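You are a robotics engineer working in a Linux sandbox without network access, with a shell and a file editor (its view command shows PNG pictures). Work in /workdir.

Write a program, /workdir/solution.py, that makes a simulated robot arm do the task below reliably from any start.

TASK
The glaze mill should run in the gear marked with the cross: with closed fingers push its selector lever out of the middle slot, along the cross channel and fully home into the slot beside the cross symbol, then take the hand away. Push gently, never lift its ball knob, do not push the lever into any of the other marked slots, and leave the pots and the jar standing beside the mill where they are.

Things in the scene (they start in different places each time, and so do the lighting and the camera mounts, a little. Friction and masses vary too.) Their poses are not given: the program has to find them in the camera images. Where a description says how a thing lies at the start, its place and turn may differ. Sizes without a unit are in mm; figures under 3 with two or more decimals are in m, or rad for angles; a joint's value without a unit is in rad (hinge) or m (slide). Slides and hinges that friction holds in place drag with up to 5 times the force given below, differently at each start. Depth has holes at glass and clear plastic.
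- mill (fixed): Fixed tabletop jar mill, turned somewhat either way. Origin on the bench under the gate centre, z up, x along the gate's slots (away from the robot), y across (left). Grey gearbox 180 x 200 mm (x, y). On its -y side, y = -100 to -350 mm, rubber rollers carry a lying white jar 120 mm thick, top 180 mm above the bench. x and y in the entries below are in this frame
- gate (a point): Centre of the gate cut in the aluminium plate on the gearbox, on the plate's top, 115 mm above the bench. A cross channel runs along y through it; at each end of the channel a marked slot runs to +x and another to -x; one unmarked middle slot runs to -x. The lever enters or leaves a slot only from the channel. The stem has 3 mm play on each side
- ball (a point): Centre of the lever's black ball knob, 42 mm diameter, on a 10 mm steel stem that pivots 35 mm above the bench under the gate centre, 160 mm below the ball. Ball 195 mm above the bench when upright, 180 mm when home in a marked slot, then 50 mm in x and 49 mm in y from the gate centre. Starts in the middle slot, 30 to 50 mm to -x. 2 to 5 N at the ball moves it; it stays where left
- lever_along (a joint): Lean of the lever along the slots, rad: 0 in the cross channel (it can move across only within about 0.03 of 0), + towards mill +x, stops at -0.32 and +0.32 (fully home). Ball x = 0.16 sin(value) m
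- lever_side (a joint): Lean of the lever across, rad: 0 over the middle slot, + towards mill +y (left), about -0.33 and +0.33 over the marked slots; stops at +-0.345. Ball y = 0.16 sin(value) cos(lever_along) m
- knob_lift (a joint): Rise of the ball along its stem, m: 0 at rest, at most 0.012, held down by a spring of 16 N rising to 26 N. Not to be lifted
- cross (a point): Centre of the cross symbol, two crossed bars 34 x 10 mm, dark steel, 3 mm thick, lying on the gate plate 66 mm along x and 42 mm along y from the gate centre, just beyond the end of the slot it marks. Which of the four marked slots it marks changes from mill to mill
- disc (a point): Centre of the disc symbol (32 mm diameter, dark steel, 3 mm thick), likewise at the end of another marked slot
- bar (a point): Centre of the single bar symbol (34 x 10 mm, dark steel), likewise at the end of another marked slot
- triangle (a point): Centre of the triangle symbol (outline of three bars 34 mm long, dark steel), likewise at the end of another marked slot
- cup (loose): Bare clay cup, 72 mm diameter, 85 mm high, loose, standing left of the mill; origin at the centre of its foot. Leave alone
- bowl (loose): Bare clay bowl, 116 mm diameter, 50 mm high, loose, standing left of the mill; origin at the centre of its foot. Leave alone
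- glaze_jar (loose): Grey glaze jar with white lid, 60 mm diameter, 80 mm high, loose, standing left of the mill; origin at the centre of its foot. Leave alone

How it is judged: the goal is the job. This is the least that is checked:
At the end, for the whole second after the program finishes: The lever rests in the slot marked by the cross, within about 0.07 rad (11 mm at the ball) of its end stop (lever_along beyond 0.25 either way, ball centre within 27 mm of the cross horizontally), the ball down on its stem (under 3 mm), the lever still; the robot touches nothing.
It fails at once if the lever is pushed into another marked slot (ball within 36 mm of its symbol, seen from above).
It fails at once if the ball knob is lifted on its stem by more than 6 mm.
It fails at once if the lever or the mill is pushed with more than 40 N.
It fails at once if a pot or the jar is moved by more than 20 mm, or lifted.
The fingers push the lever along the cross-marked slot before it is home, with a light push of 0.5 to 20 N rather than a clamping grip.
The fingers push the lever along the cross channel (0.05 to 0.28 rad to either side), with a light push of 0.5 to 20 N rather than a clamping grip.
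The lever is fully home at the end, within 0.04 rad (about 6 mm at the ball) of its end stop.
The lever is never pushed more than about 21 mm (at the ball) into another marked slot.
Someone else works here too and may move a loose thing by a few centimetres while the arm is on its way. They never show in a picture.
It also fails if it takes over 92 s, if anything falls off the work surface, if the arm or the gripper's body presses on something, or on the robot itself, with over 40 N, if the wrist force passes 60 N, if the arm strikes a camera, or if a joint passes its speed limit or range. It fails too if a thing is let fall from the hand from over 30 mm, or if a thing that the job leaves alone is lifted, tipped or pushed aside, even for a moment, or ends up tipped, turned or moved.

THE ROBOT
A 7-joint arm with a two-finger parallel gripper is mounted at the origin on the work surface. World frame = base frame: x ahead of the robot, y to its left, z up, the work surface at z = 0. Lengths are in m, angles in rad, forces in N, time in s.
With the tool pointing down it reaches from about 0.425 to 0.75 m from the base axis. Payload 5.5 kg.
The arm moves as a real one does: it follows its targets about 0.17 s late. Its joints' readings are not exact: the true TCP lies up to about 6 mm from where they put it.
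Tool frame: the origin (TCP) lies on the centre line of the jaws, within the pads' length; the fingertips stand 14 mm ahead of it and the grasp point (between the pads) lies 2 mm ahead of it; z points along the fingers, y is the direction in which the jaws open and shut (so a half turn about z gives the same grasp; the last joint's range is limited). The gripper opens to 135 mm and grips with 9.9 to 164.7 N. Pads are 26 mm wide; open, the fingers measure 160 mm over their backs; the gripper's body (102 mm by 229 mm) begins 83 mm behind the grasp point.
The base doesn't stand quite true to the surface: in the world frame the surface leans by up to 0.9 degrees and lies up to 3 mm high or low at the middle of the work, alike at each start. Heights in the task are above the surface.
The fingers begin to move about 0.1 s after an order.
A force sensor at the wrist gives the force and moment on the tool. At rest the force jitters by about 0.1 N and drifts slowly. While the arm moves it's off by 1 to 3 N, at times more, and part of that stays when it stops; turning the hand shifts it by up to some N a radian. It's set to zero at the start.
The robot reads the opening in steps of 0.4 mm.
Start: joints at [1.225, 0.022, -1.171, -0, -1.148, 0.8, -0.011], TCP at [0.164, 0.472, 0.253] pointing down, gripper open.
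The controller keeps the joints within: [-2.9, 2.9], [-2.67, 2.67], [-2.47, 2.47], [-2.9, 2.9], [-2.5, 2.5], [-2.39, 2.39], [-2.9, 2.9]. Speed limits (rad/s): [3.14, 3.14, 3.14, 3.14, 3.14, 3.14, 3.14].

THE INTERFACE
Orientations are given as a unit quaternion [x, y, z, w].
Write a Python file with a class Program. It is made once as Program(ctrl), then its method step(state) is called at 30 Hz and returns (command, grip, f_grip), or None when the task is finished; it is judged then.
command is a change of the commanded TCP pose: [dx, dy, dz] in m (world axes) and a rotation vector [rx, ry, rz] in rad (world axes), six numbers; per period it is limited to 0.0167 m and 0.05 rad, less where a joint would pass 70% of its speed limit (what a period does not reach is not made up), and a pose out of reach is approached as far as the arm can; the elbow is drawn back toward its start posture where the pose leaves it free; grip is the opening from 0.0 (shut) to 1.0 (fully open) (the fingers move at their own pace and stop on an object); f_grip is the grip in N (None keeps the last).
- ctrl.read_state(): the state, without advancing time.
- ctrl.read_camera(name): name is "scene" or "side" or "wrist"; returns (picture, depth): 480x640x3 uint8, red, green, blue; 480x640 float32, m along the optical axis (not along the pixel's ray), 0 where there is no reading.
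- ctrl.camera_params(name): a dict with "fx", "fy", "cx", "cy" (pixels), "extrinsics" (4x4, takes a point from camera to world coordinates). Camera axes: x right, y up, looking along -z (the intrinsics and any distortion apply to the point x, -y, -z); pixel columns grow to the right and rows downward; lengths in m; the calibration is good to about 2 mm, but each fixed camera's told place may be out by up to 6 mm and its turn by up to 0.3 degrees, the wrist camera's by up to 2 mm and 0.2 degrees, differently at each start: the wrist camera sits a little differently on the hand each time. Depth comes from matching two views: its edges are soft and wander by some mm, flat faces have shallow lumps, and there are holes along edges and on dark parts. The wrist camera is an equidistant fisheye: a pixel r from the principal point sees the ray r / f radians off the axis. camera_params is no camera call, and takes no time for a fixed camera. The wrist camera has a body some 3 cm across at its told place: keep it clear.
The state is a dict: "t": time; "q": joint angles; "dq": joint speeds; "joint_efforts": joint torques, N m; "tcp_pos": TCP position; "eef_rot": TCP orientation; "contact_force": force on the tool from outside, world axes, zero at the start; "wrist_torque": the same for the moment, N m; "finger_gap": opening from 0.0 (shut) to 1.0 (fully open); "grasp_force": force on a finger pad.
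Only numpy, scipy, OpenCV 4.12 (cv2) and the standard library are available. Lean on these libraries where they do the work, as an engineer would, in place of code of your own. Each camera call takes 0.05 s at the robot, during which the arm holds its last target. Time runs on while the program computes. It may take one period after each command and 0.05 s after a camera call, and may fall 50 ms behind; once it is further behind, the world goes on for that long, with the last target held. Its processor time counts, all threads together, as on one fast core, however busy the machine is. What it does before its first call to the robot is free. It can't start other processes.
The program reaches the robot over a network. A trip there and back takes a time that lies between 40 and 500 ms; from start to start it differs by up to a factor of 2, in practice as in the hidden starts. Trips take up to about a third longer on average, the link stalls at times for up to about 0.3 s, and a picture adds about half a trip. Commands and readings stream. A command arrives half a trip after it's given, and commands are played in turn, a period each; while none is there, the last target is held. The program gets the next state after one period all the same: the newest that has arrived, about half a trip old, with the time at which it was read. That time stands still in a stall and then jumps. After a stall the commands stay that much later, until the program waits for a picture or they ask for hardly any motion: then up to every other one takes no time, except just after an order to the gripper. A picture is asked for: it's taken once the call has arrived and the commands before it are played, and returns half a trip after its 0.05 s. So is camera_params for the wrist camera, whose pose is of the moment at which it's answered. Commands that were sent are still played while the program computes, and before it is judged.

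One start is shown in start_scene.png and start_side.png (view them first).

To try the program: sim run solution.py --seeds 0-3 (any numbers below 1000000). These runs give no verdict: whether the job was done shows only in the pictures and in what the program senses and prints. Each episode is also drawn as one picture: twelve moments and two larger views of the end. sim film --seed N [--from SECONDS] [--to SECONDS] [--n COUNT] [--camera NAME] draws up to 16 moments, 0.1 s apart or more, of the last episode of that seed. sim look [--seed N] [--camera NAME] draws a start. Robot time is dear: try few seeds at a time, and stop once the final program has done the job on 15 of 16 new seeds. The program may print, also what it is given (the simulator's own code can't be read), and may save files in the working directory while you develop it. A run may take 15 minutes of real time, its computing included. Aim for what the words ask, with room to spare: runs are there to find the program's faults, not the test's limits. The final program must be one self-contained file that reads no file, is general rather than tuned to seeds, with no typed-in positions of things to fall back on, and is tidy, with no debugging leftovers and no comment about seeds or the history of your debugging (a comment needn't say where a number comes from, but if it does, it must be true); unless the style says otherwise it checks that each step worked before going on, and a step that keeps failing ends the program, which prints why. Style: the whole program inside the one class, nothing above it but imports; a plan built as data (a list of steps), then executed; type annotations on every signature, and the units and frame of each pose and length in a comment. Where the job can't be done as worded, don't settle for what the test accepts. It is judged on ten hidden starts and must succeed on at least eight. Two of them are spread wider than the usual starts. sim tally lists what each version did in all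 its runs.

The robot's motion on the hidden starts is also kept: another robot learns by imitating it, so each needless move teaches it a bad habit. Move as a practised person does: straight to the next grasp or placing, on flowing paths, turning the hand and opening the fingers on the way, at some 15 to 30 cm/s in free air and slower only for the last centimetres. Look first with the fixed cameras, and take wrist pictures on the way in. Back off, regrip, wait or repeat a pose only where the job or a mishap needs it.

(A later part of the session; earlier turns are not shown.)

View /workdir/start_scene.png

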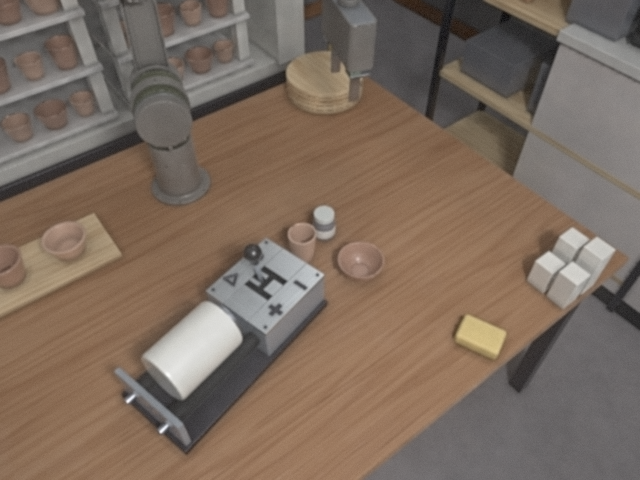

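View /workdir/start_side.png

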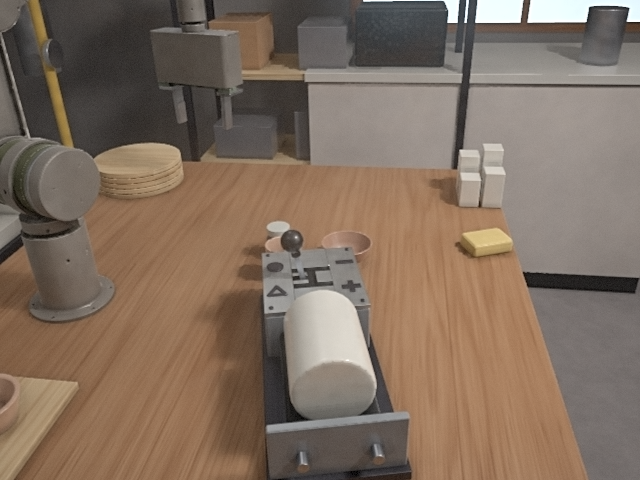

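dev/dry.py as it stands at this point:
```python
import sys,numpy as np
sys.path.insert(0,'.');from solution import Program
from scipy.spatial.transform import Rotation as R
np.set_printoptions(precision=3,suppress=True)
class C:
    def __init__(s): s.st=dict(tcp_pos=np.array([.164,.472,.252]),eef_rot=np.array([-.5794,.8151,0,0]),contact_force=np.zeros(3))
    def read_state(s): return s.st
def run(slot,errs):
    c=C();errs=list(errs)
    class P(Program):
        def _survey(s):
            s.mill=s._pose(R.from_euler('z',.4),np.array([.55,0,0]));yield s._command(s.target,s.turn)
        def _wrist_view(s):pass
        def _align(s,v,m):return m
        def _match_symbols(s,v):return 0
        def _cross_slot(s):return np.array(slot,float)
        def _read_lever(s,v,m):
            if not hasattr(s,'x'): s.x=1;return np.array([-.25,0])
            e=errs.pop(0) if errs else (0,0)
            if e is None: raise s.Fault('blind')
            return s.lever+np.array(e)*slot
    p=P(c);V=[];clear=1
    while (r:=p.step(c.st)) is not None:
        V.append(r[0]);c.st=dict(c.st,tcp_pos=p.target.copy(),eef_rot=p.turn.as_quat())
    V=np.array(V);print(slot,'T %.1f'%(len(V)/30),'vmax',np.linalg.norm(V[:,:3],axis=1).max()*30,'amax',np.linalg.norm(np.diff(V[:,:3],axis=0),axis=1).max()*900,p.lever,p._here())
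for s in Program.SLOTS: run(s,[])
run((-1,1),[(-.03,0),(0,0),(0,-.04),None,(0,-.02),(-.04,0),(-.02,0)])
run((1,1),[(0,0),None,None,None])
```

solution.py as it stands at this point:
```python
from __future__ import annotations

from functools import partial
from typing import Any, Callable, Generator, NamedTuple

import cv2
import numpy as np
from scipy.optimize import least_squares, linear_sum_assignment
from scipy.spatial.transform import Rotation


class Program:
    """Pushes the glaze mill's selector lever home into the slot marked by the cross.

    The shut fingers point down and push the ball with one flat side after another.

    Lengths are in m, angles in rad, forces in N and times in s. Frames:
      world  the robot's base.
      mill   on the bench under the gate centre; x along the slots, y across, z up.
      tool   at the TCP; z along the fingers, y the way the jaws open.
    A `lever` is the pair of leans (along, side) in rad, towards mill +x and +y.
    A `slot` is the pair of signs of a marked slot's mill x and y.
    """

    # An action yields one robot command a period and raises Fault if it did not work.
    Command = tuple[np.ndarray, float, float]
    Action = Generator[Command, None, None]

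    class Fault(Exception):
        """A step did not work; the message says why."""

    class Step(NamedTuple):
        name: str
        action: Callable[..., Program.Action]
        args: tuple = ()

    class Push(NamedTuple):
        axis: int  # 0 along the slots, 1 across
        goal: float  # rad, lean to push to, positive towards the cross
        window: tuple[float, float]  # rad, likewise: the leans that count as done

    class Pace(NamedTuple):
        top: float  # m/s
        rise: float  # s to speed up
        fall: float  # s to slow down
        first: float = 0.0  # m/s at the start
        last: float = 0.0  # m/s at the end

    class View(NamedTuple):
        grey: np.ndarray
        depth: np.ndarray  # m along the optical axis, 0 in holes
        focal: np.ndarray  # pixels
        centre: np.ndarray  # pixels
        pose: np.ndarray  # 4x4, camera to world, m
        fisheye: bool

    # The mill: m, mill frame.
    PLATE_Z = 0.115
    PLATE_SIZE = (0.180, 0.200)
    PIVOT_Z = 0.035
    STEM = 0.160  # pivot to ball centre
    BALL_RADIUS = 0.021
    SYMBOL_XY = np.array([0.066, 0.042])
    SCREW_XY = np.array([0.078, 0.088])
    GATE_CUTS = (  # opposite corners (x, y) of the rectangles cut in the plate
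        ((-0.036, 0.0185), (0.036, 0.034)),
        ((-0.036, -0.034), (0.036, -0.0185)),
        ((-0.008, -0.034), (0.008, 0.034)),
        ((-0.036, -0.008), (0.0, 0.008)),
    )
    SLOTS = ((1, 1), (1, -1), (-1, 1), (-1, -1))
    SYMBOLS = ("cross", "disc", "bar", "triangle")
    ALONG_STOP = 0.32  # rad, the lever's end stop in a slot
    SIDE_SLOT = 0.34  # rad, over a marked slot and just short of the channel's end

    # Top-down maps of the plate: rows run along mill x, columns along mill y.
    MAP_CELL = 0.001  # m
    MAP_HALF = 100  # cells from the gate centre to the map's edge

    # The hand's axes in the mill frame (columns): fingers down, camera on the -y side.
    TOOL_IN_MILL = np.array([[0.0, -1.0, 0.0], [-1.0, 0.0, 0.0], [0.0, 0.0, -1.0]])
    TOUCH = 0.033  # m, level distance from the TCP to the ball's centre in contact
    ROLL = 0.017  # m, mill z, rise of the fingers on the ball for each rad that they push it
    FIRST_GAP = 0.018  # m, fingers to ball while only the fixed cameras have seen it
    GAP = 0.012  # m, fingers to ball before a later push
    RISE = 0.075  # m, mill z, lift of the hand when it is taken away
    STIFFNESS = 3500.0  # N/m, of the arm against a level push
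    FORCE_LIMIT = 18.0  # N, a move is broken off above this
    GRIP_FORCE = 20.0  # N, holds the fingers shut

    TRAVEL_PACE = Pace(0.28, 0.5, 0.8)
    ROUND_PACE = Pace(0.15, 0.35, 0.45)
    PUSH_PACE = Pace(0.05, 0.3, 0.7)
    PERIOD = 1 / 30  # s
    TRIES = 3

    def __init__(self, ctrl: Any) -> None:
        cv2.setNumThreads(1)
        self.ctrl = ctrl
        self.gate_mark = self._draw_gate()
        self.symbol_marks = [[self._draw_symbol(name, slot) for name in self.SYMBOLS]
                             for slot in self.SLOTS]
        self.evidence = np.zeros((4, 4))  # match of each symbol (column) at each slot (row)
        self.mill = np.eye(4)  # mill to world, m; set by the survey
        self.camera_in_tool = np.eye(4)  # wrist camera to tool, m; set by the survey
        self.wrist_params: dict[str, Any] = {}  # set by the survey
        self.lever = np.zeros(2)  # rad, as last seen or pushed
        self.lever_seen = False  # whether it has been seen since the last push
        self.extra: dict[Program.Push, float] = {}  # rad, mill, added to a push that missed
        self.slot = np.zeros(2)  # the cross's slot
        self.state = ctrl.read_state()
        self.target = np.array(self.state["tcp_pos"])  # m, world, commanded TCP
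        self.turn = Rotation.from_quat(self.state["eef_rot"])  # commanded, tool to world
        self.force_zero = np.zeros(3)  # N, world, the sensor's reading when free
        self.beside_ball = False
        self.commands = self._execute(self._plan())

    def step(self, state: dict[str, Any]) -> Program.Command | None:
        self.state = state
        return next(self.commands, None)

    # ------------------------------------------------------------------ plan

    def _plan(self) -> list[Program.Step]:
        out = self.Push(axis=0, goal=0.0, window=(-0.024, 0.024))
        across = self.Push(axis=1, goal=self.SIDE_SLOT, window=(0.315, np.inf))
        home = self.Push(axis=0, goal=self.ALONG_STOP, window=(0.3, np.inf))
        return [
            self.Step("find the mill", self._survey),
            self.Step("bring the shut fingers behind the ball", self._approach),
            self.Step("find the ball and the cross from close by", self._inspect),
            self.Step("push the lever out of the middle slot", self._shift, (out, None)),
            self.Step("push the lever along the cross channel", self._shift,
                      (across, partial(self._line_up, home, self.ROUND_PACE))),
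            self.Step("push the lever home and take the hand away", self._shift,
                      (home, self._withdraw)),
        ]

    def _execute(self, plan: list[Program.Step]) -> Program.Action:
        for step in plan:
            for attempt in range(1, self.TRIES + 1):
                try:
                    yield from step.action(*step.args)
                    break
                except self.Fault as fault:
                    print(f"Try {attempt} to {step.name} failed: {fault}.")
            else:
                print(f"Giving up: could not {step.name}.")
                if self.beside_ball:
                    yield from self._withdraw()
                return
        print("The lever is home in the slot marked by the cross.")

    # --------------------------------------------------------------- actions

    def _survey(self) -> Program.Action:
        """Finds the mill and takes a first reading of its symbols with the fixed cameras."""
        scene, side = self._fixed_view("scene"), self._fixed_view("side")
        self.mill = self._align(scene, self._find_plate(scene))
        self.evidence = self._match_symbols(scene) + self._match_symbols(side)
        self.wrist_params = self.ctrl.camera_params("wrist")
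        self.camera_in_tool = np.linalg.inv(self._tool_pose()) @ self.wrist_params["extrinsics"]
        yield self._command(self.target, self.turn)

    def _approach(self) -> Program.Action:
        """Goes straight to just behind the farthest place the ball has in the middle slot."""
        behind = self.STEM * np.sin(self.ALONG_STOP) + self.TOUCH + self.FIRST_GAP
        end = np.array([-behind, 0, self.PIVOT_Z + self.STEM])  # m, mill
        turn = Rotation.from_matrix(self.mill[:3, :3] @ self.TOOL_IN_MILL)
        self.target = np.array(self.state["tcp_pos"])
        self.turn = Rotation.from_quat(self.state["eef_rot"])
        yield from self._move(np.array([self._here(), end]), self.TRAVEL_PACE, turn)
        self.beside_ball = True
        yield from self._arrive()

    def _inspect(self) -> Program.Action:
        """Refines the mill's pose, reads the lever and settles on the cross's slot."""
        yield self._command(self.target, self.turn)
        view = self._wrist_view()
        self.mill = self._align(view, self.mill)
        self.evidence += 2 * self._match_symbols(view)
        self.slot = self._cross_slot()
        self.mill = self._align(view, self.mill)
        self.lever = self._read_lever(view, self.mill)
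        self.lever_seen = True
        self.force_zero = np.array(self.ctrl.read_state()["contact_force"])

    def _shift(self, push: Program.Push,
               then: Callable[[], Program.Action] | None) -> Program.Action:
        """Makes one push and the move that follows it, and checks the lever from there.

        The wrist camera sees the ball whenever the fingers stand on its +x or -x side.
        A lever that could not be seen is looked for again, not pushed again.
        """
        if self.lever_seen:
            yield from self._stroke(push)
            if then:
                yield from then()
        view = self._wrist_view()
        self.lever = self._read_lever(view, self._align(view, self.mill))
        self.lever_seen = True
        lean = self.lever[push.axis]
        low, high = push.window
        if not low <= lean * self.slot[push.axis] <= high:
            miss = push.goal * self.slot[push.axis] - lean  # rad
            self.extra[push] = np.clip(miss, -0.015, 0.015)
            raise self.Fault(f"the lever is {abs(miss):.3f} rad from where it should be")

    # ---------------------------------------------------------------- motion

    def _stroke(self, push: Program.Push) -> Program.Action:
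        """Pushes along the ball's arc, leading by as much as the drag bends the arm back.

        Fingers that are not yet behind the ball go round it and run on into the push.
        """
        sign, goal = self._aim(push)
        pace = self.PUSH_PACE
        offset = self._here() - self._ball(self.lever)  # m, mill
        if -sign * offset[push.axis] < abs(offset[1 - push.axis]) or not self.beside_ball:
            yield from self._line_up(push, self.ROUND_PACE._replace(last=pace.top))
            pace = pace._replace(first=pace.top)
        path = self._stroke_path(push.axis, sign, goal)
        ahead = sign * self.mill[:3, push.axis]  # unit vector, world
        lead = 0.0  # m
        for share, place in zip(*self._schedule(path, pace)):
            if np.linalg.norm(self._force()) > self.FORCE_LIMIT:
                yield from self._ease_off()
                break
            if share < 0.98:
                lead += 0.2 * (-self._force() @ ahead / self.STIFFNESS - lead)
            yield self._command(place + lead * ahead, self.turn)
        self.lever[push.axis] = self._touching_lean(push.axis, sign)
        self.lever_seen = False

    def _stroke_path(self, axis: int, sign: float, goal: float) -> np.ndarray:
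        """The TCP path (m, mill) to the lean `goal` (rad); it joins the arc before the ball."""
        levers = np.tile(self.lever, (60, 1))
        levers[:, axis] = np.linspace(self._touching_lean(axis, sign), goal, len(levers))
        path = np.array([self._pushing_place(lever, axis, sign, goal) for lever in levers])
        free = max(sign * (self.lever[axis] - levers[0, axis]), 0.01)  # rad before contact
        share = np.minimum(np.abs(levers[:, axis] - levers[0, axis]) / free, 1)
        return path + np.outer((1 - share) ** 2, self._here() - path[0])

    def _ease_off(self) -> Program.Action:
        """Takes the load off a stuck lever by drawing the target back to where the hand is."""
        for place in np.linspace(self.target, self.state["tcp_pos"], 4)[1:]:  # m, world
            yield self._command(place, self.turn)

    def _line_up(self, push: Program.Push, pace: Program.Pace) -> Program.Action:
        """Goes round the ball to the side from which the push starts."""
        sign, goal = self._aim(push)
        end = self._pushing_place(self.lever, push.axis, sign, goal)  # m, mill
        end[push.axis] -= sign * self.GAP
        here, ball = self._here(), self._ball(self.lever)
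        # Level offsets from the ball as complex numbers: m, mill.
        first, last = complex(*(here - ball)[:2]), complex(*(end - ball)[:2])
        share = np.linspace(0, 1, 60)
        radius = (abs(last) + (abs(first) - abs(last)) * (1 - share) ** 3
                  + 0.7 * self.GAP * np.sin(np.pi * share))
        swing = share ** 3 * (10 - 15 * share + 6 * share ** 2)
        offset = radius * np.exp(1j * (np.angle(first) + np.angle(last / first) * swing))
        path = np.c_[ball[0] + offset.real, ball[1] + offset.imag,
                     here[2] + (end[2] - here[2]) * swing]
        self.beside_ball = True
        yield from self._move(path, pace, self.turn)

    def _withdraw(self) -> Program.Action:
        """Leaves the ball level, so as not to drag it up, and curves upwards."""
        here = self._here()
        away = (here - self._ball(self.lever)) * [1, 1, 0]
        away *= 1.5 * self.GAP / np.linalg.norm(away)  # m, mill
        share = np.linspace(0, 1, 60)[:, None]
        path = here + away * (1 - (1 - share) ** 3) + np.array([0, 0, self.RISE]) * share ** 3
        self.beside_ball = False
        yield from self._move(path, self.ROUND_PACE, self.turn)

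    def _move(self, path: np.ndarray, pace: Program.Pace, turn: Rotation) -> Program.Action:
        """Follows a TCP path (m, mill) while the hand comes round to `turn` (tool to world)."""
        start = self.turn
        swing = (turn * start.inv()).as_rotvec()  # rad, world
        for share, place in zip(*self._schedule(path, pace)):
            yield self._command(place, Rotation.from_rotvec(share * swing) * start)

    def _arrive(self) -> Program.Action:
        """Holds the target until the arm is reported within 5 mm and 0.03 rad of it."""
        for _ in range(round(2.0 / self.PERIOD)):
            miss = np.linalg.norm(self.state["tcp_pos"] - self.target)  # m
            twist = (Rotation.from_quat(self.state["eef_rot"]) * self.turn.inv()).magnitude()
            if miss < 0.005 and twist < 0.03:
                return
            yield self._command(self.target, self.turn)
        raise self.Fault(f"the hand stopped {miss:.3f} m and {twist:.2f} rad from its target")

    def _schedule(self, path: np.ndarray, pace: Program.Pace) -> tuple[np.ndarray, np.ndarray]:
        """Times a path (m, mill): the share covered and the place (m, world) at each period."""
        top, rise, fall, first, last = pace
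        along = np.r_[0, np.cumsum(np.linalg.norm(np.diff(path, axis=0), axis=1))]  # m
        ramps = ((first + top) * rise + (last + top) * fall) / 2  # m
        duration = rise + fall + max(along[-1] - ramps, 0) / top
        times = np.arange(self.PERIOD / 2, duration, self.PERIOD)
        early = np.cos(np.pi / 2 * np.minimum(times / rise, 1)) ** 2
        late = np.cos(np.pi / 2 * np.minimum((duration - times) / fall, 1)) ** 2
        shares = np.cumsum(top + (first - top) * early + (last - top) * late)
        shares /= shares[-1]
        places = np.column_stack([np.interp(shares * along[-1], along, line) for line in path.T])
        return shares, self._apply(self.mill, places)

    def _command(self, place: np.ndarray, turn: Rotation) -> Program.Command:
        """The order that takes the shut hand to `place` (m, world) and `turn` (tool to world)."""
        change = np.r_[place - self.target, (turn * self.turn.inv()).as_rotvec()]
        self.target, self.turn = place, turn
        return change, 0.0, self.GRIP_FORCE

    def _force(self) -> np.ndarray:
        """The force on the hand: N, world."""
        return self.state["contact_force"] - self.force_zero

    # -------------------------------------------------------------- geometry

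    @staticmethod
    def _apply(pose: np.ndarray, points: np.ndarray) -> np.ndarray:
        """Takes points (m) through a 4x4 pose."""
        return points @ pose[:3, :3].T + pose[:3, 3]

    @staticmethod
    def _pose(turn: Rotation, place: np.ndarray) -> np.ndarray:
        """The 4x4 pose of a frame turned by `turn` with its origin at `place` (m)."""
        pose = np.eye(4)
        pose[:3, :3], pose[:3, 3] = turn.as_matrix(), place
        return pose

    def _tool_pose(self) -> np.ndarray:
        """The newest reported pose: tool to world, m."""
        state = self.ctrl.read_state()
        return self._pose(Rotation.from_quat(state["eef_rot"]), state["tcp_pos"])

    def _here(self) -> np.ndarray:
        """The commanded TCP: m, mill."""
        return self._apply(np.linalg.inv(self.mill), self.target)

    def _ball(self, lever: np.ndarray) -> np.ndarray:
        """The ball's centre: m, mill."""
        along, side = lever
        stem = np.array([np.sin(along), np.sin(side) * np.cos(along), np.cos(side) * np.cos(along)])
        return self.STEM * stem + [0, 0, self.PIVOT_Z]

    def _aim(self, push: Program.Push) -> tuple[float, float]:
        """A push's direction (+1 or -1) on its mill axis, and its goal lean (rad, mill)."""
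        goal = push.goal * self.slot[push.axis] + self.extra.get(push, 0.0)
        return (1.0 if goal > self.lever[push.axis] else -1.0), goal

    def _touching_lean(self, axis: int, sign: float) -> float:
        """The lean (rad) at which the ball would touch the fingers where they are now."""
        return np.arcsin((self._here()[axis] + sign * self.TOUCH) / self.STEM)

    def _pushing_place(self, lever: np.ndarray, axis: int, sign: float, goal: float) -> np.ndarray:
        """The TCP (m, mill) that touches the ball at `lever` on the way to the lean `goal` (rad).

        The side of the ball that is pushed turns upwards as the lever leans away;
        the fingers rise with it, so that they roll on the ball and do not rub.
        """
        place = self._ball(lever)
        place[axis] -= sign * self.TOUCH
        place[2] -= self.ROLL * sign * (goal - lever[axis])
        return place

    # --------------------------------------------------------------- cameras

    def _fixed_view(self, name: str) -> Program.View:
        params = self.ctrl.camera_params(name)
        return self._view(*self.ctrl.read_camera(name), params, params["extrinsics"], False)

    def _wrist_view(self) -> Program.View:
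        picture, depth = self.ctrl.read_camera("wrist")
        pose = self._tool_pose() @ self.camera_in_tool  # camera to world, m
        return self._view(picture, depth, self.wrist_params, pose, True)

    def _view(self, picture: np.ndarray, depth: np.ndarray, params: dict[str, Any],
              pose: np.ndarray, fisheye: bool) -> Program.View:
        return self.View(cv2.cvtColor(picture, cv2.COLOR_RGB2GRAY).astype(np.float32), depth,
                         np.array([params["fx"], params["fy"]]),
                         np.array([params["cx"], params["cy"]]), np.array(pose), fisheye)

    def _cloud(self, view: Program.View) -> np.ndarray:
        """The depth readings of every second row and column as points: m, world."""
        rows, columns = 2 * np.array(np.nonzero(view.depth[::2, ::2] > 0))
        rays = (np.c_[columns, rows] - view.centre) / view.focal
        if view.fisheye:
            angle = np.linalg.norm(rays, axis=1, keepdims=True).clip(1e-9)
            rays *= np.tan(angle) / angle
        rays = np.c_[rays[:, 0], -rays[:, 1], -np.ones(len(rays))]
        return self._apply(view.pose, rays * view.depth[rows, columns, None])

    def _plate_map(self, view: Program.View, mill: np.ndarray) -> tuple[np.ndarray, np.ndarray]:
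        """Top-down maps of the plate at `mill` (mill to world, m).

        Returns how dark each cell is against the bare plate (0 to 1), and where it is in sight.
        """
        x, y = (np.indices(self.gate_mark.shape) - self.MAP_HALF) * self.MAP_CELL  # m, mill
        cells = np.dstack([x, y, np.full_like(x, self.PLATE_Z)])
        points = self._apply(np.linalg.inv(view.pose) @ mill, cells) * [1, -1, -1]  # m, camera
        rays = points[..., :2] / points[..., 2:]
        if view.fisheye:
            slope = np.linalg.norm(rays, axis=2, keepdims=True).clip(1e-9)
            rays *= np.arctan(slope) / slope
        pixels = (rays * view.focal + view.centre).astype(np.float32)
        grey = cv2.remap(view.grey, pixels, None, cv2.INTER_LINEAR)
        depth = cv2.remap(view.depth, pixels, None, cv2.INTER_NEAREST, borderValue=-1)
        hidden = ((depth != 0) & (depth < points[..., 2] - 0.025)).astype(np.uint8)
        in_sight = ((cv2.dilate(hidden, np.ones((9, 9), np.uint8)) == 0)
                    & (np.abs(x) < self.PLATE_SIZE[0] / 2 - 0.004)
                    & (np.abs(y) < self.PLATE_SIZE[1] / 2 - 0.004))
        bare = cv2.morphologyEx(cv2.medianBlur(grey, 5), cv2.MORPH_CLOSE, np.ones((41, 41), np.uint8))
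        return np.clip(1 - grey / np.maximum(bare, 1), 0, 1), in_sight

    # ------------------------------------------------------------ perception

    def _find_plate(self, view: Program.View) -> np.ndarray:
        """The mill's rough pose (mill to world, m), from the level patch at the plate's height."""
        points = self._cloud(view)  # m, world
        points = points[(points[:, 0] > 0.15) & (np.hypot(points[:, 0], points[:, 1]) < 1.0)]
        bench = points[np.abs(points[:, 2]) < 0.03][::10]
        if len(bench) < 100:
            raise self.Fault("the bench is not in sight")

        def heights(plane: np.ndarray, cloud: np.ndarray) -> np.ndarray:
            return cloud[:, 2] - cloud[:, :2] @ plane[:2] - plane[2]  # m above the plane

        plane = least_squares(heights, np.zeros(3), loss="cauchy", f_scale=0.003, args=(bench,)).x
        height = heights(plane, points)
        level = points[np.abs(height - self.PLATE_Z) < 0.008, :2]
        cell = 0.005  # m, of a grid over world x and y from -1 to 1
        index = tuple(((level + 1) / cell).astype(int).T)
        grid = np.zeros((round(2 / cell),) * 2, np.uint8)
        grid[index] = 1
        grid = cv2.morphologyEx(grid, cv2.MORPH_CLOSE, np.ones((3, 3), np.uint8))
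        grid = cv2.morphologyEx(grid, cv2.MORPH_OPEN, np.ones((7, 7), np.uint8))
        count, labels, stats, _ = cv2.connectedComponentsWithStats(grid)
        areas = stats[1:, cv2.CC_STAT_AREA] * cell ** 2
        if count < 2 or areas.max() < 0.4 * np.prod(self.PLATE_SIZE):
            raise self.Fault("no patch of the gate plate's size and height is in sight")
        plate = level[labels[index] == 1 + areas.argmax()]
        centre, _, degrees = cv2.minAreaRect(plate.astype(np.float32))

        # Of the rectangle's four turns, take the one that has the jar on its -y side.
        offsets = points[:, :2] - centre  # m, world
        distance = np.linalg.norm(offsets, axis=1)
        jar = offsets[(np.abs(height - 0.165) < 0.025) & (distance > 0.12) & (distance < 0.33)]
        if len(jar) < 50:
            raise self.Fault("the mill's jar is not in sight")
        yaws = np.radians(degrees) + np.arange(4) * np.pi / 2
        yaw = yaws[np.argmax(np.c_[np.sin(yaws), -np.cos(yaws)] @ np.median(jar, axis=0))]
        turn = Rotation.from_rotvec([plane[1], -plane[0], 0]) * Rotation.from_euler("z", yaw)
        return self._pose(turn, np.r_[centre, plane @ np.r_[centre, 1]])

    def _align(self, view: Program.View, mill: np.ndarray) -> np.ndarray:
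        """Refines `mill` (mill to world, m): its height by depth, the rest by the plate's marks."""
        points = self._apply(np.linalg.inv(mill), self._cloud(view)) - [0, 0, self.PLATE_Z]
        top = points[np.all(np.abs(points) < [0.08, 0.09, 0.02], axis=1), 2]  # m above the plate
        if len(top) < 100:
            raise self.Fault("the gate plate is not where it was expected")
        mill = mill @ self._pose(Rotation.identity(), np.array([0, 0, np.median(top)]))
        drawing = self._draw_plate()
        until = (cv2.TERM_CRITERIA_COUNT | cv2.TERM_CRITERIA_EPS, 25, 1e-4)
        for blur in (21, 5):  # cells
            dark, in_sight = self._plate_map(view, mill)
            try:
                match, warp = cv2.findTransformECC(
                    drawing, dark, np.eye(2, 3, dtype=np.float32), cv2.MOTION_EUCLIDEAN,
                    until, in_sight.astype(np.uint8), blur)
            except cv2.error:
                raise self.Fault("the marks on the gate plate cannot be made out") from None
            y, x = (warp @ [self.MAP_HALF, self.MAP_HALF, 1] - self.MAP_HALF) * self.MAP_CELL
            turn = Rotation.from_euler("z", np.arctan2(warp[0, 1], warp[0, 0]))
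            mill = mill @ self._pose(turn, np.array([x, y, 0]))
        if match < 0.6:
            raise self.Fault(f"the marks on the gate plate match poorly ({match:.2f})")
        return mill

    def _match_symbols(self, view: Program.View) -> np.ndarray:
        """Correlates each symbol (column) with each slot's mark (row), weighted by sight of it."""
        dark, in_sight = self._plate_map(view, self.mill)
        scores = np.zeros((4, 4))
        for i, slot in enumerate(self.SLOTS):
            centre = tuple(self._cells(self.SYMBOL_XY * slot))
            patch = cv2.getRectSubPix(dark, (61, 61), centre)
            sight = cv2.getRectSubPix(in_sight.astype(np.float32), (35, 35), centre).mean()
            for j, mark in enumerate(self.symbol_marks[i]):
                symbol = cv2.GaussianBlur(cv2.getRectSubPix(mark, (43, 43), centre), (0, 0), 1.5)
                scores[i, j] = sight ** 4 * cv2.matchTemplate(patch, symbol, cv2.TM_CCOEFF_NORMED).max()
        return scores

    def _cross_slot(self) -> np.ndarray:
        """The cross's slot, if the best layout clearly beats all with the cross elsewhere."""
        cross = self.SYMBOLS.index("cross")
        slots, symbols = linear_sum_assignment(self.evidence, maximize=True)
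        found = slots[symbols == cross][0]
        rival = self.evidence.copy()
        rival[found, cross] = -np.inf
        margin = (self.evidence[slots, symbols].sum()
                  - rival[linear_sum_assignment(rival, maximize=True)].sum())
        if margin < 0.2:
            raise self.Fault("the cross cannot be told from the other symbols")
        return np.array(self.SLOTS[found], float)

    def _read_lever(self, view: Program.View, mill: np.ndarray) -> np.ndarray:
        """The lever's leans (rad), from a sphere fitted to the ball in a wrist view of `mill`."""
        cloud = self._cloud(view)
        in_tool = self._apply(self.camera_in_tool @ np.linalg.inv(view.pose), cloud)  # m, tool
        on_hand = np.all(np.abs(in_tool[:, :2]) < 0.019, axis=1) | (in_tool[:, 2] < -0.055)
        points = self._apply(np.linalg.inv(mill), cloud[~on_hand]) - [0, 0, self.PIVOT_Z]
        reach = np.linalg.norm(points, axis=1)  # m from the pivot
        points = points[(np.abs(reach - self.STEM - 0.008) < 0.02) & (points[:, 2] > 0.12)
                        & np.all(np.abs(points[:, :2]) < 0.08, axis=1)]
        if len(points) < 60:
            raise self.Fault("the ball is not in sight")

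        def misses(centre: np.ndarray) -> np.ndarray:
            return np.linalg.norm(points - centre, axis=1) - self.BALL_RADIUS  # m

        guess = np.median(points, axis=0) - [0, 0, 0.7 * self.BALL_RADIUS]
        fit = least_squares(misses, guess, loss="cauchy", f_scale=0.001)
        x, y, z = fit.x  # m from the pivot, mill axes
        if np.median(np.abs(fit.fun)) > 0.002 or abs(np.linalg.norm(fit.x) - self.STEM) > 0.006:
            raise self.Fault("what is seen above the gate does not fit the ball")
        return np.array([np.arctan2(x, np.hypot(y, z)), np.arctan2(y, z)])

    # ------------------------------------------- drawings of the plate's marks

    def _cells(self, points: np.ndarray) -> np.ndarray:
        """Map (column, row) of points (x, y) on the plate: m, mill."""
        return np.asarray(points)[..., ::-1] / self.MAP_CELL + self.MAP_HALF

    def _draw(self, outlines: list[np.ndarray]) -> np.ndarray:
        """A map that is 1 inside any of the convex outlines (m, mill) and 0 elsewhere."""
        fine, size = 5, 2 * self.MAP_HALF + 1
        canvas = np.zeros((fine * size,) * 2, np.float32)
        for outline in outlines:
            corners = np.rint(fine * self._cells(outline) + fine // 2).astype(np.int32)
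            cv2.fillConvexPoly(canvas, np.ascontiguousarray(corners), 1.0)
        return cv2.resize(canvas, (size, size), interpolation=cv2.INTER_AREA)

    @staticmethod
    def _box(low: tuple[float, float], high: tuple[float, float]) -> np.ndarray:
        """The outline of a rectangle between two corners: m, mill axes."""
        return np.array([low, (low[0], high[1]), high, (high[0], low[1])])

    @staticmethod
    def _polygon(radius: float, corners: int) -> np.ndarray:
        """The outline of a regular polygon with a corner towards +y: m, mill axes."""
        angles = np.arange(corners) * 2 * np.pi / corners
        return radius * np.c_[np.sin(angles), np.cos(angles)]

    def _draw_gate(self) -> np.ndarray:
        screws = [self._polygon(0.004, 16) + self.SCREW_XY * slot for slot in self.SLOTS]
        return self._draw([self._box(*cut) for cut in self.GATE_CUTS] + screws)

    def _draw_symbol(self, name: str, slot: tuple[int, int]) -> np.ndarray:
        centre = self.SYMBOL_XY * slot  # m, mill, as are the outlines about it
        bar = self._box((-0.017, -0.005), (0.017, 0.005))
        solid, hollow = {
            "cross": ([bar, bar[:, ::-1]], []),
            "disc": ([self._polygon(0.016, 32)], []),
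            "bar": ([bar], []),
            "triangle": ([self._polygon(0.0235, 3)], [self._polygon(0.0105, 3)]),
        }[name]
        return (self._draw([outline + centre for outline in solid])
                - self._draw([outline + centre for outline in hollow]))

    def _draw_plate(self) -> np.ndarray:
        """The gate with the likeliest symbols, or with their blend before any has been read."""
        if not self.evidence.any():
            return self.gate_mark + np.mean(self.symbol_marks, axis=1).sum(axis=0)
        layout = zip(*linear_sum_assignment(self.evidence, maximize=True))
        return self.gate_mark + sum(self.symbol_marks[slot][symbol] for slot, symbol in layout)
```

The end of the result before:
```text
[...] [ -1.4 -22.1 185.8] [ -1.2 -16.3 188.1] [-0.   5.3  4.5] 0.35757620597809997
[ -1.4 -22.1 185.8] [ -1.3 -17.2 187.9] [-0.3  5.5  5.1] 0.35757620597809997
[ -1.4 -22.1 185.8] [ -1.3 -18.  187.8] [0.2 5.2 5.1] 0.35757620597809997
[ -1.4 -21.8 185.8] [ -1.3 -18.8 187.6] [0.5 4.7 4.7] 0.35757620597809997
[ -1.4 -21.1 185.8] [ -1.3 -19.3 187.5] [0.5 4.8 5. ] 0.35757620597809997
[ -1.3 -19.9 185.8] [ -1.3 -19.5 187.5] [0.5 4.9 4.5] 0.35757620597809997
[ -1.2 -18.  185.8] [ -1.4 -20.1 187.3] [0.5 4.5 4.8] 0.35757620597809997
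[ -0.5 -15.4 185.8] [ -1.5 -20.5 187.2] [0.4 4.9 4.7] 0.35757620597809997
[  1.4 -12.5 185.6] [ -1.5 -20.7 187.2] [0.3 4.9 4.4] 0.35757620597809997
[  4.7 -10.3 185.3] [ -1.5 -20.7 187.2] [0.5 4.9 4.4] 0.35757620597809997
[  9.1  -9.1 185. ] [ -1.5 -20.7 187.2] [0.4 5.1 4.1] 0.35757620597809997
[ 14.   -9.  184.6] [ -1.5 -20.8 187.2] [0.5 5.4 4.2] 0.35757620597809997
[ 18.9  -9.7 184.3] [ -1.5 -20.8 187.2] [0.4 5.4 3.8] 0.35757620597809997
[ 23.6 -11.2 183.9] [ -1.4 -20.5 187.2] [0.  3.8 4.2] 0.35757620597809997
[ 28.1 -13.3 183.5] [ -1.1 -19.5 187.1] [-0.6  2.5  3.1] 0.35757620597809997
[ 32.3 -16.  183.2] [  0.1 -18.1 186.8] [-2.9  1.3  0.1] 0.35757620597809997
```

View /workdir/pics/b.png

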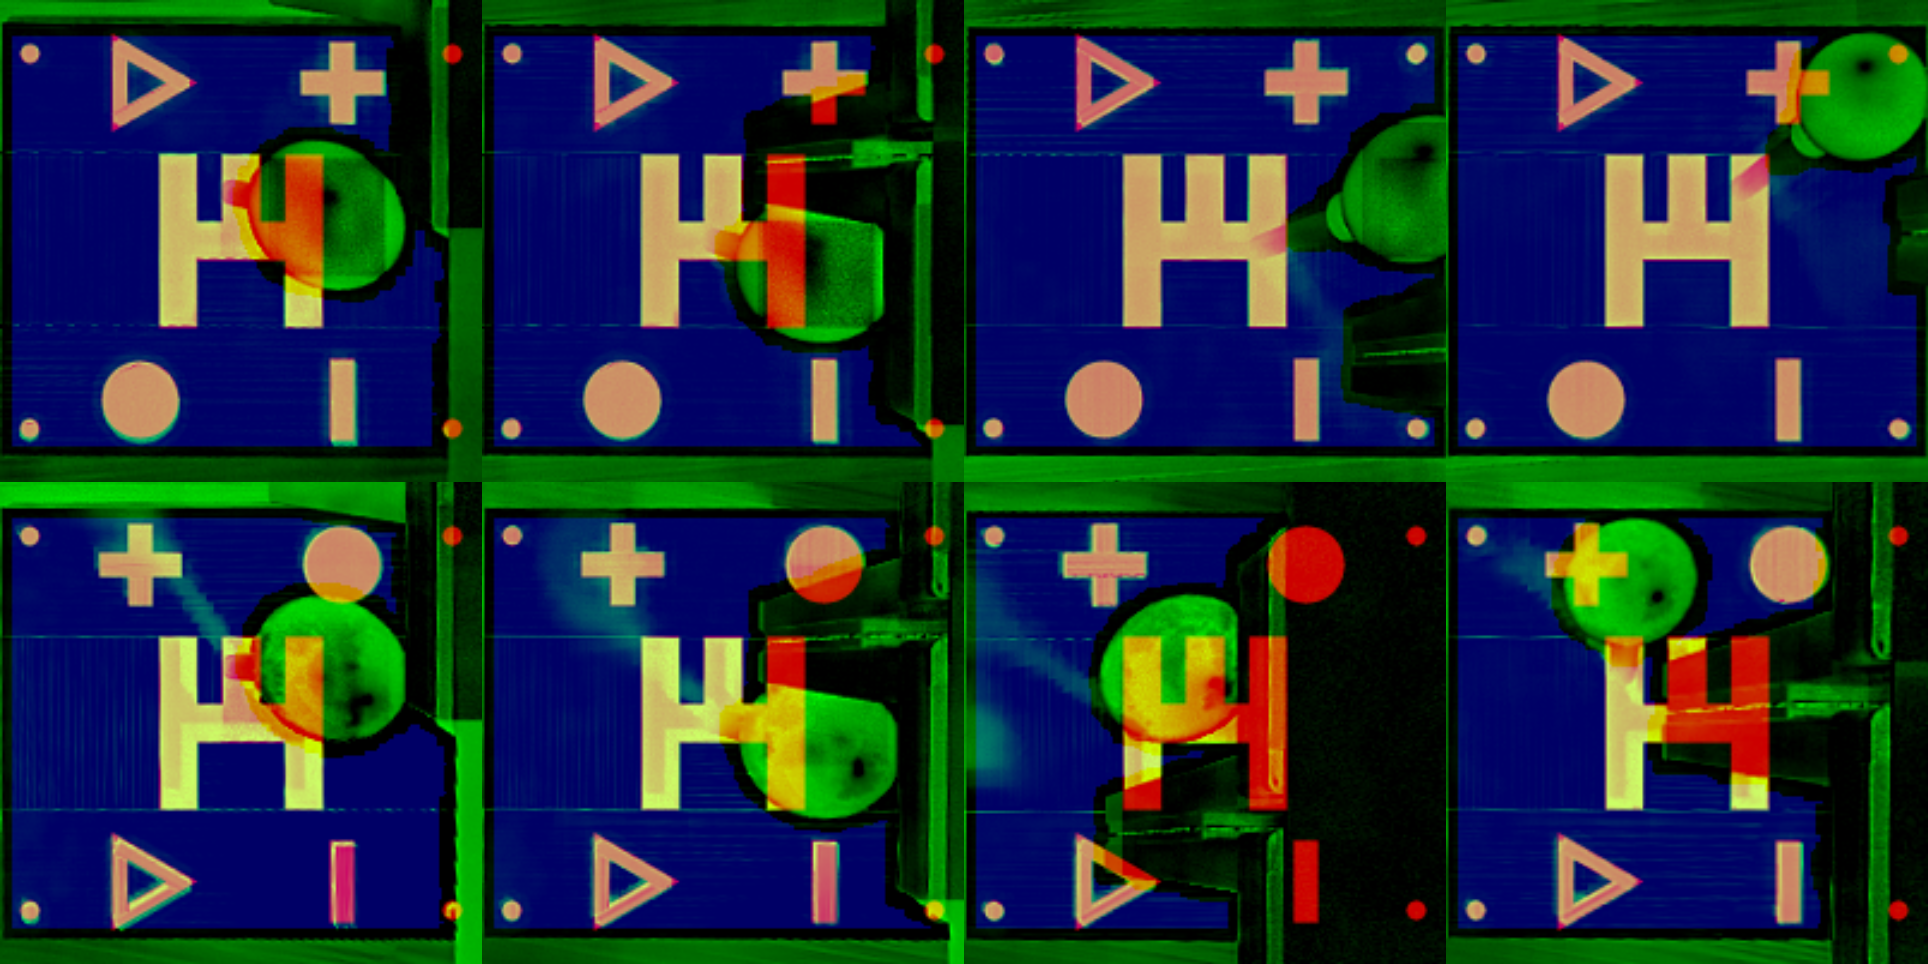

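```bash
cd /workdir; cat > dev/lib.py <<'E'
s=open('solution.py').read()
def rep(a,b):
    global s
    assert s.count(a)==1,a
    s=s.replace(a,b)
def between(a,b,new):
    global s
    i=s.index(a);j=s.index(b,i);s=s[:i]+new+s[j:]
def save(): open('solution.py','w').write(s)
E
cat > dev/ed.py <<'E'
from lib import *
rep("SIDE_SLOT = 0.34  # rad, over a marked slot and just short of the channel's end","SIDE_SLOT = 0.33  # rad, at the channel's end, over the marked slots")
rep("TOUCH = 0.033  # m, level distance from the TCP to the ball's centre in contact","TOUCH = (0.030, 0.0312)  # m, from the TCP to the ball's centre in a push along mill x, y")
rep("ROLL = 0.017  # m, mill z, rise","ROLL = 0.0185  # m, rise")
rep("+ self.TOUCH + self.FIRST_GAP","+ self.TOUCH[0] + self.FIRST_GAP")
rep("FIRST_GAP = 0.018","FIRST_GAP = 0.021")
rep("    GAP = 0.012","    GAP = 0.014")
rep("sign * self.TOUCH) /","sign * self.TOUCH[axis]) /")
rep("""        place[axis] -= sign * self.TOUCH
        place[2] -= self.ROLL * sign * (goal - lever[axis])
        return place
""","""        place[axis] -= sign * self.TOUCH[axis]
        slant = lever[1] if axis == 0 else 0.0  # rad, of the plane in which the lever swings
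        upwards = np.array([0, np.sin(slant), np.cos(slant)])
        return place - upwards * self.ROLL * sign * (goal - lever[axis])
""")
rep("""        self.mill = self._align(view, self.mill)
        self.evidence += 2""","""        plane = self._fit_bench(self._cloud(view), self.mill[:2, 3], 0.4)
        yaw = np.arctan2(self.mill[1, 0], self.mill[0, 0])
        self.mill = self._align(view, self._on_bench(plane, self.mill[:2, 3], yaw))
        self.evidence += 2""")
between("        bench = points[np.abs(points[:, 2]) < 0.03]","        level = points","""        plane = self._fit_bench(points, np.zeros(2), 1.0)
        height = self._heights(plane, points)
""")
between("        turn = Rotation.from_rotvec([plane[1]","\n    def _align","        return self._on_bench(plane, np.array(centre), yaw)\n")
rep("    def _find_plate(",'''    @staticmethod
    def _heights(plane: np.ndarray, points: np.ndarray) -> np.ndarray:
        """Heights (m) of points (m, world) above the plane z = plane . (x, y, 1)."""
        return points[:, 2] - points[:, :2] @ plane[:2] - plane[2]

    def _fit_bench(self, points: np.ndarray, centre: np.ndarray, radius: float) -> np.ndarray:
        """The bench's plane, from the points within `radius` of `centre` (x, y): m, world."""
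        near = np.linalg.norm(points[:, :2] - centre, axis=1) < radius
        bench = points[near & (np.abs(points[:, 2]) < 0.03)][::11]
        if len(bench) < 100:
            raise self.Fault("the bench is not in sight")
        level = np.array([0, 0, np.median(bench[:, 2])])
        return least_squares(self._heights, level, loss="cauchy", f_scale=0.001, args=(bench,)).x

    def _on_bench(self, plane: np.ndarray, centre: np.ndarray, yaw: float) -> np.ndarray:
        """The pose (to world, m) of a frame on the bench at `centre` (x, y), turned `yaw` (rad)."""
        turn = Rotation.from_rotvec([plane[1], -plane[0], 0]) * Rotation.from_euler("z", yaw)
        return self._pose(turn, np.r_[centre, plane @ np.r_[centre, 1]])

    def _find_plate(''')
save()
E
PYTHONPATH=dev python3 dev/ed.py
cat > dev/stat.py <<'E'
import sys,pickle,glob,numpy as np,cv2
sys.path.insert(0,'.');from solution import Program
from scipy.spatial.transform import Rotation as R
np.set_printoptions(precision=1,suppress=True,linewidth=200)
class C:
    def read_state(s):return dict(tcp_pos=np.zeros(3),eef_rot=[0,0,0,1])
p=Program(C());d=pickle.load(open(sorted(glob.glob('data/p_*'))[1],'rb'))
E=np.linalg.inv(p._pose(R.from_quat(d['st']['eef_rot']),d['st']['tcp_pos']))@d['wrist'][2]['extrinsics']
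for f in sorted(glob.glob('data/r_*'))[-int(sys.argv[1]):]:
    log,views,M,slot=pickle.load(open(f,'rb'));o=M[:3,3];Rm=M[:3,:3]
    v=p.View(*views[0][0])._replace(pose=E);T=p._cloud(v)*1e3
    F=T[(abs(T[:,2]+12)<17)&(abs(T[:,1])<20)&(abs(T[:,0]-10)<8)]
    z,y=np.meshgrid(np.arange(-30,-3,.5),np.arange(-4,4,.1),indexing='ij');P=p._apply(np.linalg.inv(E),np.dstack([z*0+11,y,z])/1e3)*[1,-1,-1]
    r=P[...,:2]/P[...,2:];n=np.linalg.norm(r,axis=2,keepdims=True);g=cv2.remap(v.grey,(r*np.arctan(n)/n*v.focal+v.centre).astype('f4'),None,1).mean(0)
    print(f[-12:],slot,'yaw %.0f'%np.degrees(np.arctan2(M[1,0],M[0,0])),'face x %.1f y %.1f seam %.1f'%(np.median(F[abs(F[:,1])<8,0]),np.median(F[:,1]),y[0,g.argmin()]))
    f0=[s for t,s,_ in log if t=='push1'][0]['contact_force']
    for k,(ax,sg) in enumerate([(0,1),(1,slot[1]),(0,slot[0])],1):
        L=[(s,c) for t,s,c in log if t=='push%d'%k]
        if not L or len(views)<=k or views[k][2] is None: break
        i=max(j for j,l in enumerate(log) if l[0]=='push%d'%k);W=log[i-6:i+18]
        cmd=sg*((L[-1][1]-o)@Rm)[ax]*1e3;tcp=max(sg*((s['tcp_pos']-o)@Rm)[ax] for _,s,_ in log[i-6:i+(3 if k==1 else 12)])*1e3
        Fs=np.array([(s['contact_force']-f0)@Rm for _,s,_ in W]);b=sg*p._ball(views[k][2])[ax]*1e3
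        print('   push%d lean %.0f cmd-tcp %.1f ball-tcp %.1f drag'%(k,sg*views[k][2][ax]*1e3,cmd-tcp,b-tcp),Fs[:6].mean(0),'peak %.1f'%np.linalg.norm(Fs,axis=1).max())
E
mv dev/stat.py dev/pushes.py
python3 dev/dry.py | tail -3 && cat solution.py dev/tail.py > dev/logged.py && sim run dev/logged.py --seeds 0-1 && sim run dev/logged.py --seeds 5-8 && python3 dev/pushes.py 8
```

```text
seed 0: ran (14.25 s, 0.3 s of it while the program computed)
  peaks (forces smoothed over 0.04 s; joint_speed as a share of its limit): {'wrist_N': 7.17, 'joint_speed': 0.23}
  printed:
    t 3.2 lever [-239.9    4.5] dmill [0. 0. 0.]
    t 5.7 lever [7.7 4.8] dmill [ 0.3 -0.3 -0.5]
    t 9.6 lever [  10.8 -321.6] dmill [ 1.  -2.7 -0.2]
    t 12.7 lever [ 319.2 -319.2] dmill [ 0.7 -0.7  2.6]
    The lever is home in the slot marked by the cross.
    data/r_1799216806513719323.pkl slot [ 1. -1.] mill [549.8 -33.1   2. ] yaw -32
seed 1: ran (13.94 s, 0.14 s of it while the program computed)
  peaks (forces smoothed over 0.04 s; joint_speed as a share of its limit): {'wrist_N': 12.38, 'joint_speed': 0.36}
  printed:
    t 3.2 lever [-261.4   19.8] dmill [-0.  0.  0.]
    t 5.5 lever [17.  19.8] dmill [-0.3  1.  -0.5]
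    t 9.4 lever [  14.9 -319.9] dmill [ 2.4 -2.7 -0.2]
    t 12.3 lever [ 328.7 -321.8] dmill [-0.7  0.6  1.6]
    The lever is home in the slot marked by the cross.
    data/r_1799216806653192950.pkl slot [ 1. -1.] mill [585.7  80.2   0.9] yaw 33
seed 0 drawn, picture: /workdir/pics/film_19_0.png
seed 1 drawn, picture: /workdir/pics/film_19_1.png
2 run
seed 5: ran (14.12 s, 0.13 s of it while the program computed)
  peaks (forces smoothed over 0.04 s; joint_speed as a share of its limit): {'wrist_N': 7.71, 'joint_speed': 0.28}
  printed:
    t 3.2 lever [-215.9  -17.9] dmill [ 0.  0. -0.]
    t 5.6 lever [ 12.2 -15.1] dmill [-0.7  0.  -0.4]
    t 9.5 lever [ 18.5 335.3] dmill [-0.8  1.2 -1.1]
    t 12.6 lever [326.2 333.9] dmill [-1.8  0.5  1.5]
    The lever is home in the slot marked by the cross.
    data/r_1799216824032862923.pkl slot [1. 1.] mill [529.6  50.3  -1.8] yaw -1
seed 6: ran (14.64 s, 0.23 s of it while the program computed)
  peaks (forces smoothed over 0.04 s; joint_speed as a share of its limit): {'wrist_N': 12.7, 'joint_speed': 0.32}
  printed:
    t 3.6 lever [-299.1   -0.9] dmill [-0.  0.  0.]
    t 6.0 lever [20.6  0.1] dmill [-0.2  0.4 -0.4]
    t 9.8 lever [ 24.1 336.2] dmill [-3.1  2.6 -1.7]
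    t 12.9 lever [-324.5  336.9] dmill [-0.9  1.2  1.3]
    The lever is home in the slot marked by the cross.
    data/r_1799216825341282028.pkl slot [-1.  1.] mill [533.  -81.4   0.2] yaw 6
seed 7: ran (17.49 s, 0.33 s of it while the program computed)
  peaks (forces smoothed over 0.04 s; joint_speed as a share of its limit): {'wrist_N': 8.85, 'joint_speed': 0.26}
  printed:
    t 2.9 lever [-246.8  -20.9] dmill [-0. -0. -0.]
    t 5.4 lever [ 13.5 -18.9] dmill [-0.  -0.4 -0.1]
    t 9.2 lever [  21.  -312.3] dmill [-3.3 -2.7 -0.7]
    Try 1 to push the lever along the cross channel failed: the lever is 0.018 rad from where it should be.
    t 12.5 lever [  21.3 -320.6] dmill [-4.4 -3.3 -0.8]
    t 15.8 lever [-310.3 -322.8] dmill [-0.1 -0.9  2.2]
    The lever is home in the slot marked by the cross.
    data/r_1799216827985051357.pkl slot [-1. -1.] mill [574.4 205.2   0.4] yaw -0
seed 8: ran (13.72 s, 0.21 s of it while the program computed)
  peaks (forces smoothed over 0.04 s; joint_speed as a share of its limit): {'wrist_N': 10.02, 'joint_speed': 0.31}
  printed:
    t 2.8 lever [-275.3   -7.1] dmill [0. 0. 0.]
    t 5.2 lever [14.7 -4.5] dmill [-0.2  0.4 -0.2]
    t 9.0 lever [  21.4 -324. ] dmill [-2.4 -1.5 -1.5]
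    t 12.0 lever [-314.9 -322.9] dmill [-0.   0.4  2.1]
    The lever is home in the slot marked by the cross.
    data/r_1799216827022290876.pkl slot [-1. -1.] mill [550.6 211.5   0.8] yaw 12
seed 5 drawn, picture: /workdir/pics/film_23_5.png
seed 6 drawn, picture: /workdir/pics/film_23_6.png
seed 7 drawn, picture: /workdir/pics/film_23_7.png
seed 8 drawn, picture: /workdir/pics/film_23_8.png
4 run
44687788.pkl [-1.  1.] yaw -4 face x 12.5 y -0.7 seam -1.1
   push1 lean 1 cmd-tcp 0.1 ball-tcp 31.8 drag [-6.1  1.1  2.3] peak 7.3
   push2 lean 327 cmd-tcp 1.5 ball-tcp 30.7 drag [-0.1 -5.   3.9] peak 15.4
   push3 lean 294 cmd-tcp 2.0 ball-tcp 29.7 drag [3.8 5.  2.1] peak 7.1
51759726.pkl [-1. -1.] yaw 9 face x 12.1 y -0.9 seam -1.3
   push1 lean -8 cmd-tcp 1.4 ball-tcp 30.8 drag [-7.4  0.1  9.1] peak 11.9
   push2 lean 321 cmd-tcp 1.3 ball-tcp 29.7 drag [0.  6.4 5.3] peak 8.8
   push3 lean 290 cmd-tcp 3.1 ball-tcp 29.6 drag [ 5.8 -4.6  2.2] peak 8.3
13719323.pkl [ 1. -1.] yaw -32 face x 11.5 y 0.2 seam -0.7
   push1 lean 8 cmd-tcp 0.5 ball-tcp 30.1 drag [-6.3  1.7  0.4] peak 6.9
   push2 lean 322 cmd-tcp 0.7 ball-tcp 29.3 drag [0.7 4.3 4.7] peak 6.6
   push3 lean 319 cmd-tcp 1.9 ball-tcp 30.1 drag [-6.3  1.1 -1. ] peak 6.9
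53192950.pkl [ 1. -1.] yaw 33 face x 11.5 y -1.9 seam -2.5
   push1 lean 17 cmd-tcp 1.8 ball-tcp 32.5 drag [-6.5 -1.7  1.2] peak 12.3
   push2 lean 320 cmd-tcp 1.4 ball-tcp 29.4 drag [0.4 6.5 3.7] peak 7.9
   push3 lean 329 cmd-tcp 3.2 ball-tcp 32.7 drag [-6.3 -2.6 -0.5] peak 12.4
32862923.pkl [1. 1.] yaw -1 face x 13.3 y -0.2 seam -0.5
   push1 lean 12 cmd-tcp 1.6 ball-tcp 32.0 drag [-5.8  0.7 -0. ] peak 6.2
   push2 lean 335 cmd-tcp 0.3 ball-tcp 31.7 drag [ 0.2 -1.5  0.5] peak 2.0
   push3 lean 326 cmd-tcp 2.9 ball-tcp 32.4 drag [-6.1  0.  -1.5] peak 8.7
41282028.pkl [-1.  1.] yaw 6 face x 12.0 y 0.1 seam -0.7
   push1 lean 21 cmd-tcp 0.1 ball-tcp 32.6 drag [-2.3 -0.4 -2.1] peak 3.8
   push2 lean 336 cmd-tcp 0.6 ball-tcp 31.6 drag [ 2.3 -3.8 -2.6] peak 12.5
   push3 lean 325 cmd-tcp 1.0 ball-tcp 30.9 drag [2.4 2.5 1.4] peak 4.5
22290876.pkl [-1. -1.] yaw 12 face x 11.5 y -1.4 seam -1.8
   push1 lean 15 cmd-tcp 1.7 ball-tcp 32.4 drag [-6.4 -5.3  0.9] peak 8.6
   push2 lean 324 cmd-tcp 1.1 ball-tcp 29.6 drag [-0.2  6.9  2.3] peak 7.6
   push3 lean 315 cmd-tcp 1.8 ball-tcp 29.6 drag [ 3.9 -3.2  2.6] peak 5.9
85051357.pkl [-1. -1.] yaw -0 face x 11.6 y -1.0 seam -1.8
   push1 lean 14 cmd-tcp 1.6 ball-tcp 31.6 drag [-7.1  0.6  2.6] peak 7.8
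   push2 lean 312 cmd-tcp 2.0 ball-tcp 28.7 drag [1.6 6.1 1.4] peak 6.9
   push3 lean -21 cmd-tcp 0.0 ball-tcp 0.0 drag [-0.3  1.8  0.1] peak 6.1
Traceback (most recent call last):
  File "/workdir/dev/dry.py", line 26, in <module>
    for s in Program.SLOTS: run(s,[])
                            ~~~^^^^^^
  File "/workdir/dev/dry.py", line 23, in run
    while (r:=p.step(c.st)) is not None:
              ~~~~~~^^^^^^
  File "/workdir/solution.py", line 120, in step
    return next(self.commands, None)
  File "/workdir/solution.py", line 143, in _execute
    yield from step.action(*step.args)
  File "/workdir/solution.py", line 180, in _inspect
    plane = self._fit_bench(self._cloud(view), self.mill[:2, 3], 0.4)
                            ~~~~~~~~~~~^^^^^^
  File "/workdir/solution.py", line 389, in _cloud
    rows, columns = 2 * np.array(np.nonzero(view.depth[::2, ::2] > 0))
                                            ^^^^^^^^^^
AttributeError: 'NoneType' object has no attribute 'depth'
```

```bash
cd /workdir; cat > dev/ed.py <<'E'
from lib import *
between("    TOUCH =","    ROLL",'''    FINGER_FACE = np.array([0.013, 0.0])  # m, tool x and y: middle of the side facing the camera
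    TOUCH = 0.032  # m, level distance from the TCP to the ball's centre in contact
''')
rep("STIFFNESS = 3500.0  # N/m, of the arm against a level push","STIFFNESS = 2000.0  # N/m, of the arm and fingers against a level push\n    SEAT = 0.008  # rad, how far past the slot's end stop the last push aims")
rep("FORCE_LIMIT = 18.0  # N, a move is","FORCE_LIMIT = 20.0  # N, a push is")
rep("FIRST_GAP = 0.021","FIRST_GAP = 0.018")
rep("    GAP = 0.014","    GAP = 0.013")
rep("goal=self.ALONG_STOP, window=(0.3, np.inf)","goal=self.ALONG_STOP + self.SEAT, window=(0.303, np.inf)")
rep("window=(0.315, np.inf)","window=(0.314, np.inf)")
rep("""        self.beside_ball = False
        self.commands""","""        self.drag = 0.0  # N, the force that last moved the lever
        self.beside_ball = False
        self.commands""")
rep("""        yield from self._arrive()
""","""        yield from self._arrive()
        if self.state["finger_gap"] > 0.03:
            raise self.Fault("the fingers did not shut")
""")
rep("""        view = self._wrist_view()
        plane =""","""        view = self._register_camera(self._wrist_view())
        plane =""")
rep("as much as the drag bends the arm back","as much as the drag holds the hand back")
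between("        lead = 0.0  # m","        self.lever[push.axis] = self._touching",'''        ball = self._apply(self.mill, self._ball(self.lever))  # m, world, before the push
        for share, place in zip(*self._schedule(path, pace)):
            if np.linalg.norm(self._force()) > self.FORCE_LIMIT:
                yield from self._ease_off()
                break
            moved = (self.state["tcp_pos"] - ball) @ ahead + self.TOUCH  # m
            if moved > 0.005 and share < 0.98:
                self.drag += 0.2 * (-self._force() @ ahead - self.drag)
            yield self._command(place + ahead * share * self.drag / self.STIFFNESS, self.turn)
''')
rep("self.TOUCH[0]","self.TOUCH")
rep("sign * self.TOUCH[axis]) /","sign * self.TOUCH) /")
rep("self.TOUCH[axis]","self.TOUCH")
rep("    def _plate_map(",'''    def _register_camera(self, view: Program.View) -> Program.View:
        """Corrects the wrist camera's place on the hand, and the view's, by the shut fingers."""
        tool = view.pose @ np.linalg.inv(self.camera_in_tool)  # tool to world, m
        points = self._apply(np.linalg.inv(tool), self._cloud(view))  # m, tool
        offsets = points - np.r_[self.FINGER_FACE, -0.012]
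        face = offsets[np.all(np.abs(offsets) < [0.008, 0.02, 0.017], axis=1), :2]
        if len(face) < 50:
            raise self.Fault("the wrist camera does not see the shut fingers")
        self.camera_in_tool[:2, 3] -= np.clip(np.median(face, axis=0), -0.003, 0.003)
        return view._replace(pose=tool @ self.camera_in_tool)

    def _plate_map(''')
save()
E
PYTHONPATH=dev python3 dev/ed.py
sed -i 's/        def _wrist_view(s):pass/&\n        def _register_camera(s,v):pass\n        def _cloud(s,v):pass\n        def _fit_bench(s,*a):return np.zeros(3)/' dev/dry.py
python3 dev/dry.py > /tmp/dry.txt && cat solution.py dev/tail.py > dev/logged.py && sim run dev/logged.py --seeds 10-15 | grep -v drawn && python3 dev/pushes.py 6; ls pics
```

```text
a.png
b.png
film_11_2.png
film_13_4.png
film_13_5.png
film_15_3.png
film_15_4.png
film_17_3.png
film_17_4.png
film_19_0.png
film_19_1.png
film_23_5.png
film_23_6.png
film_23_7.png
film_23_8.png
Traceback (most recent call last):
  File "/workdir/dev/dry.py", line 29, in <module>
    for s in Program.SLOTS: run(s,[])
                            ~~~^^^^^^
  File "/workdir/dev/dry.py", line 26, in run
    while (r:=p.step(c.st)) is not None:
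              ~~~~~~^^^^^^
  File "/workdir/solution.py", line 123, in step
    return next(self.commands, None)
  File "/workdir/solution.py", line 146, in _execute
    yield from step.action(*step.args)
  File "/workdir/solution.py", line 178, in _approach
    if self.state["finger_gap"] > 0.03:
       ~~~~~~~~~~^^^^^^^^^^^^^^
KeyError: 'finger_gap'
```

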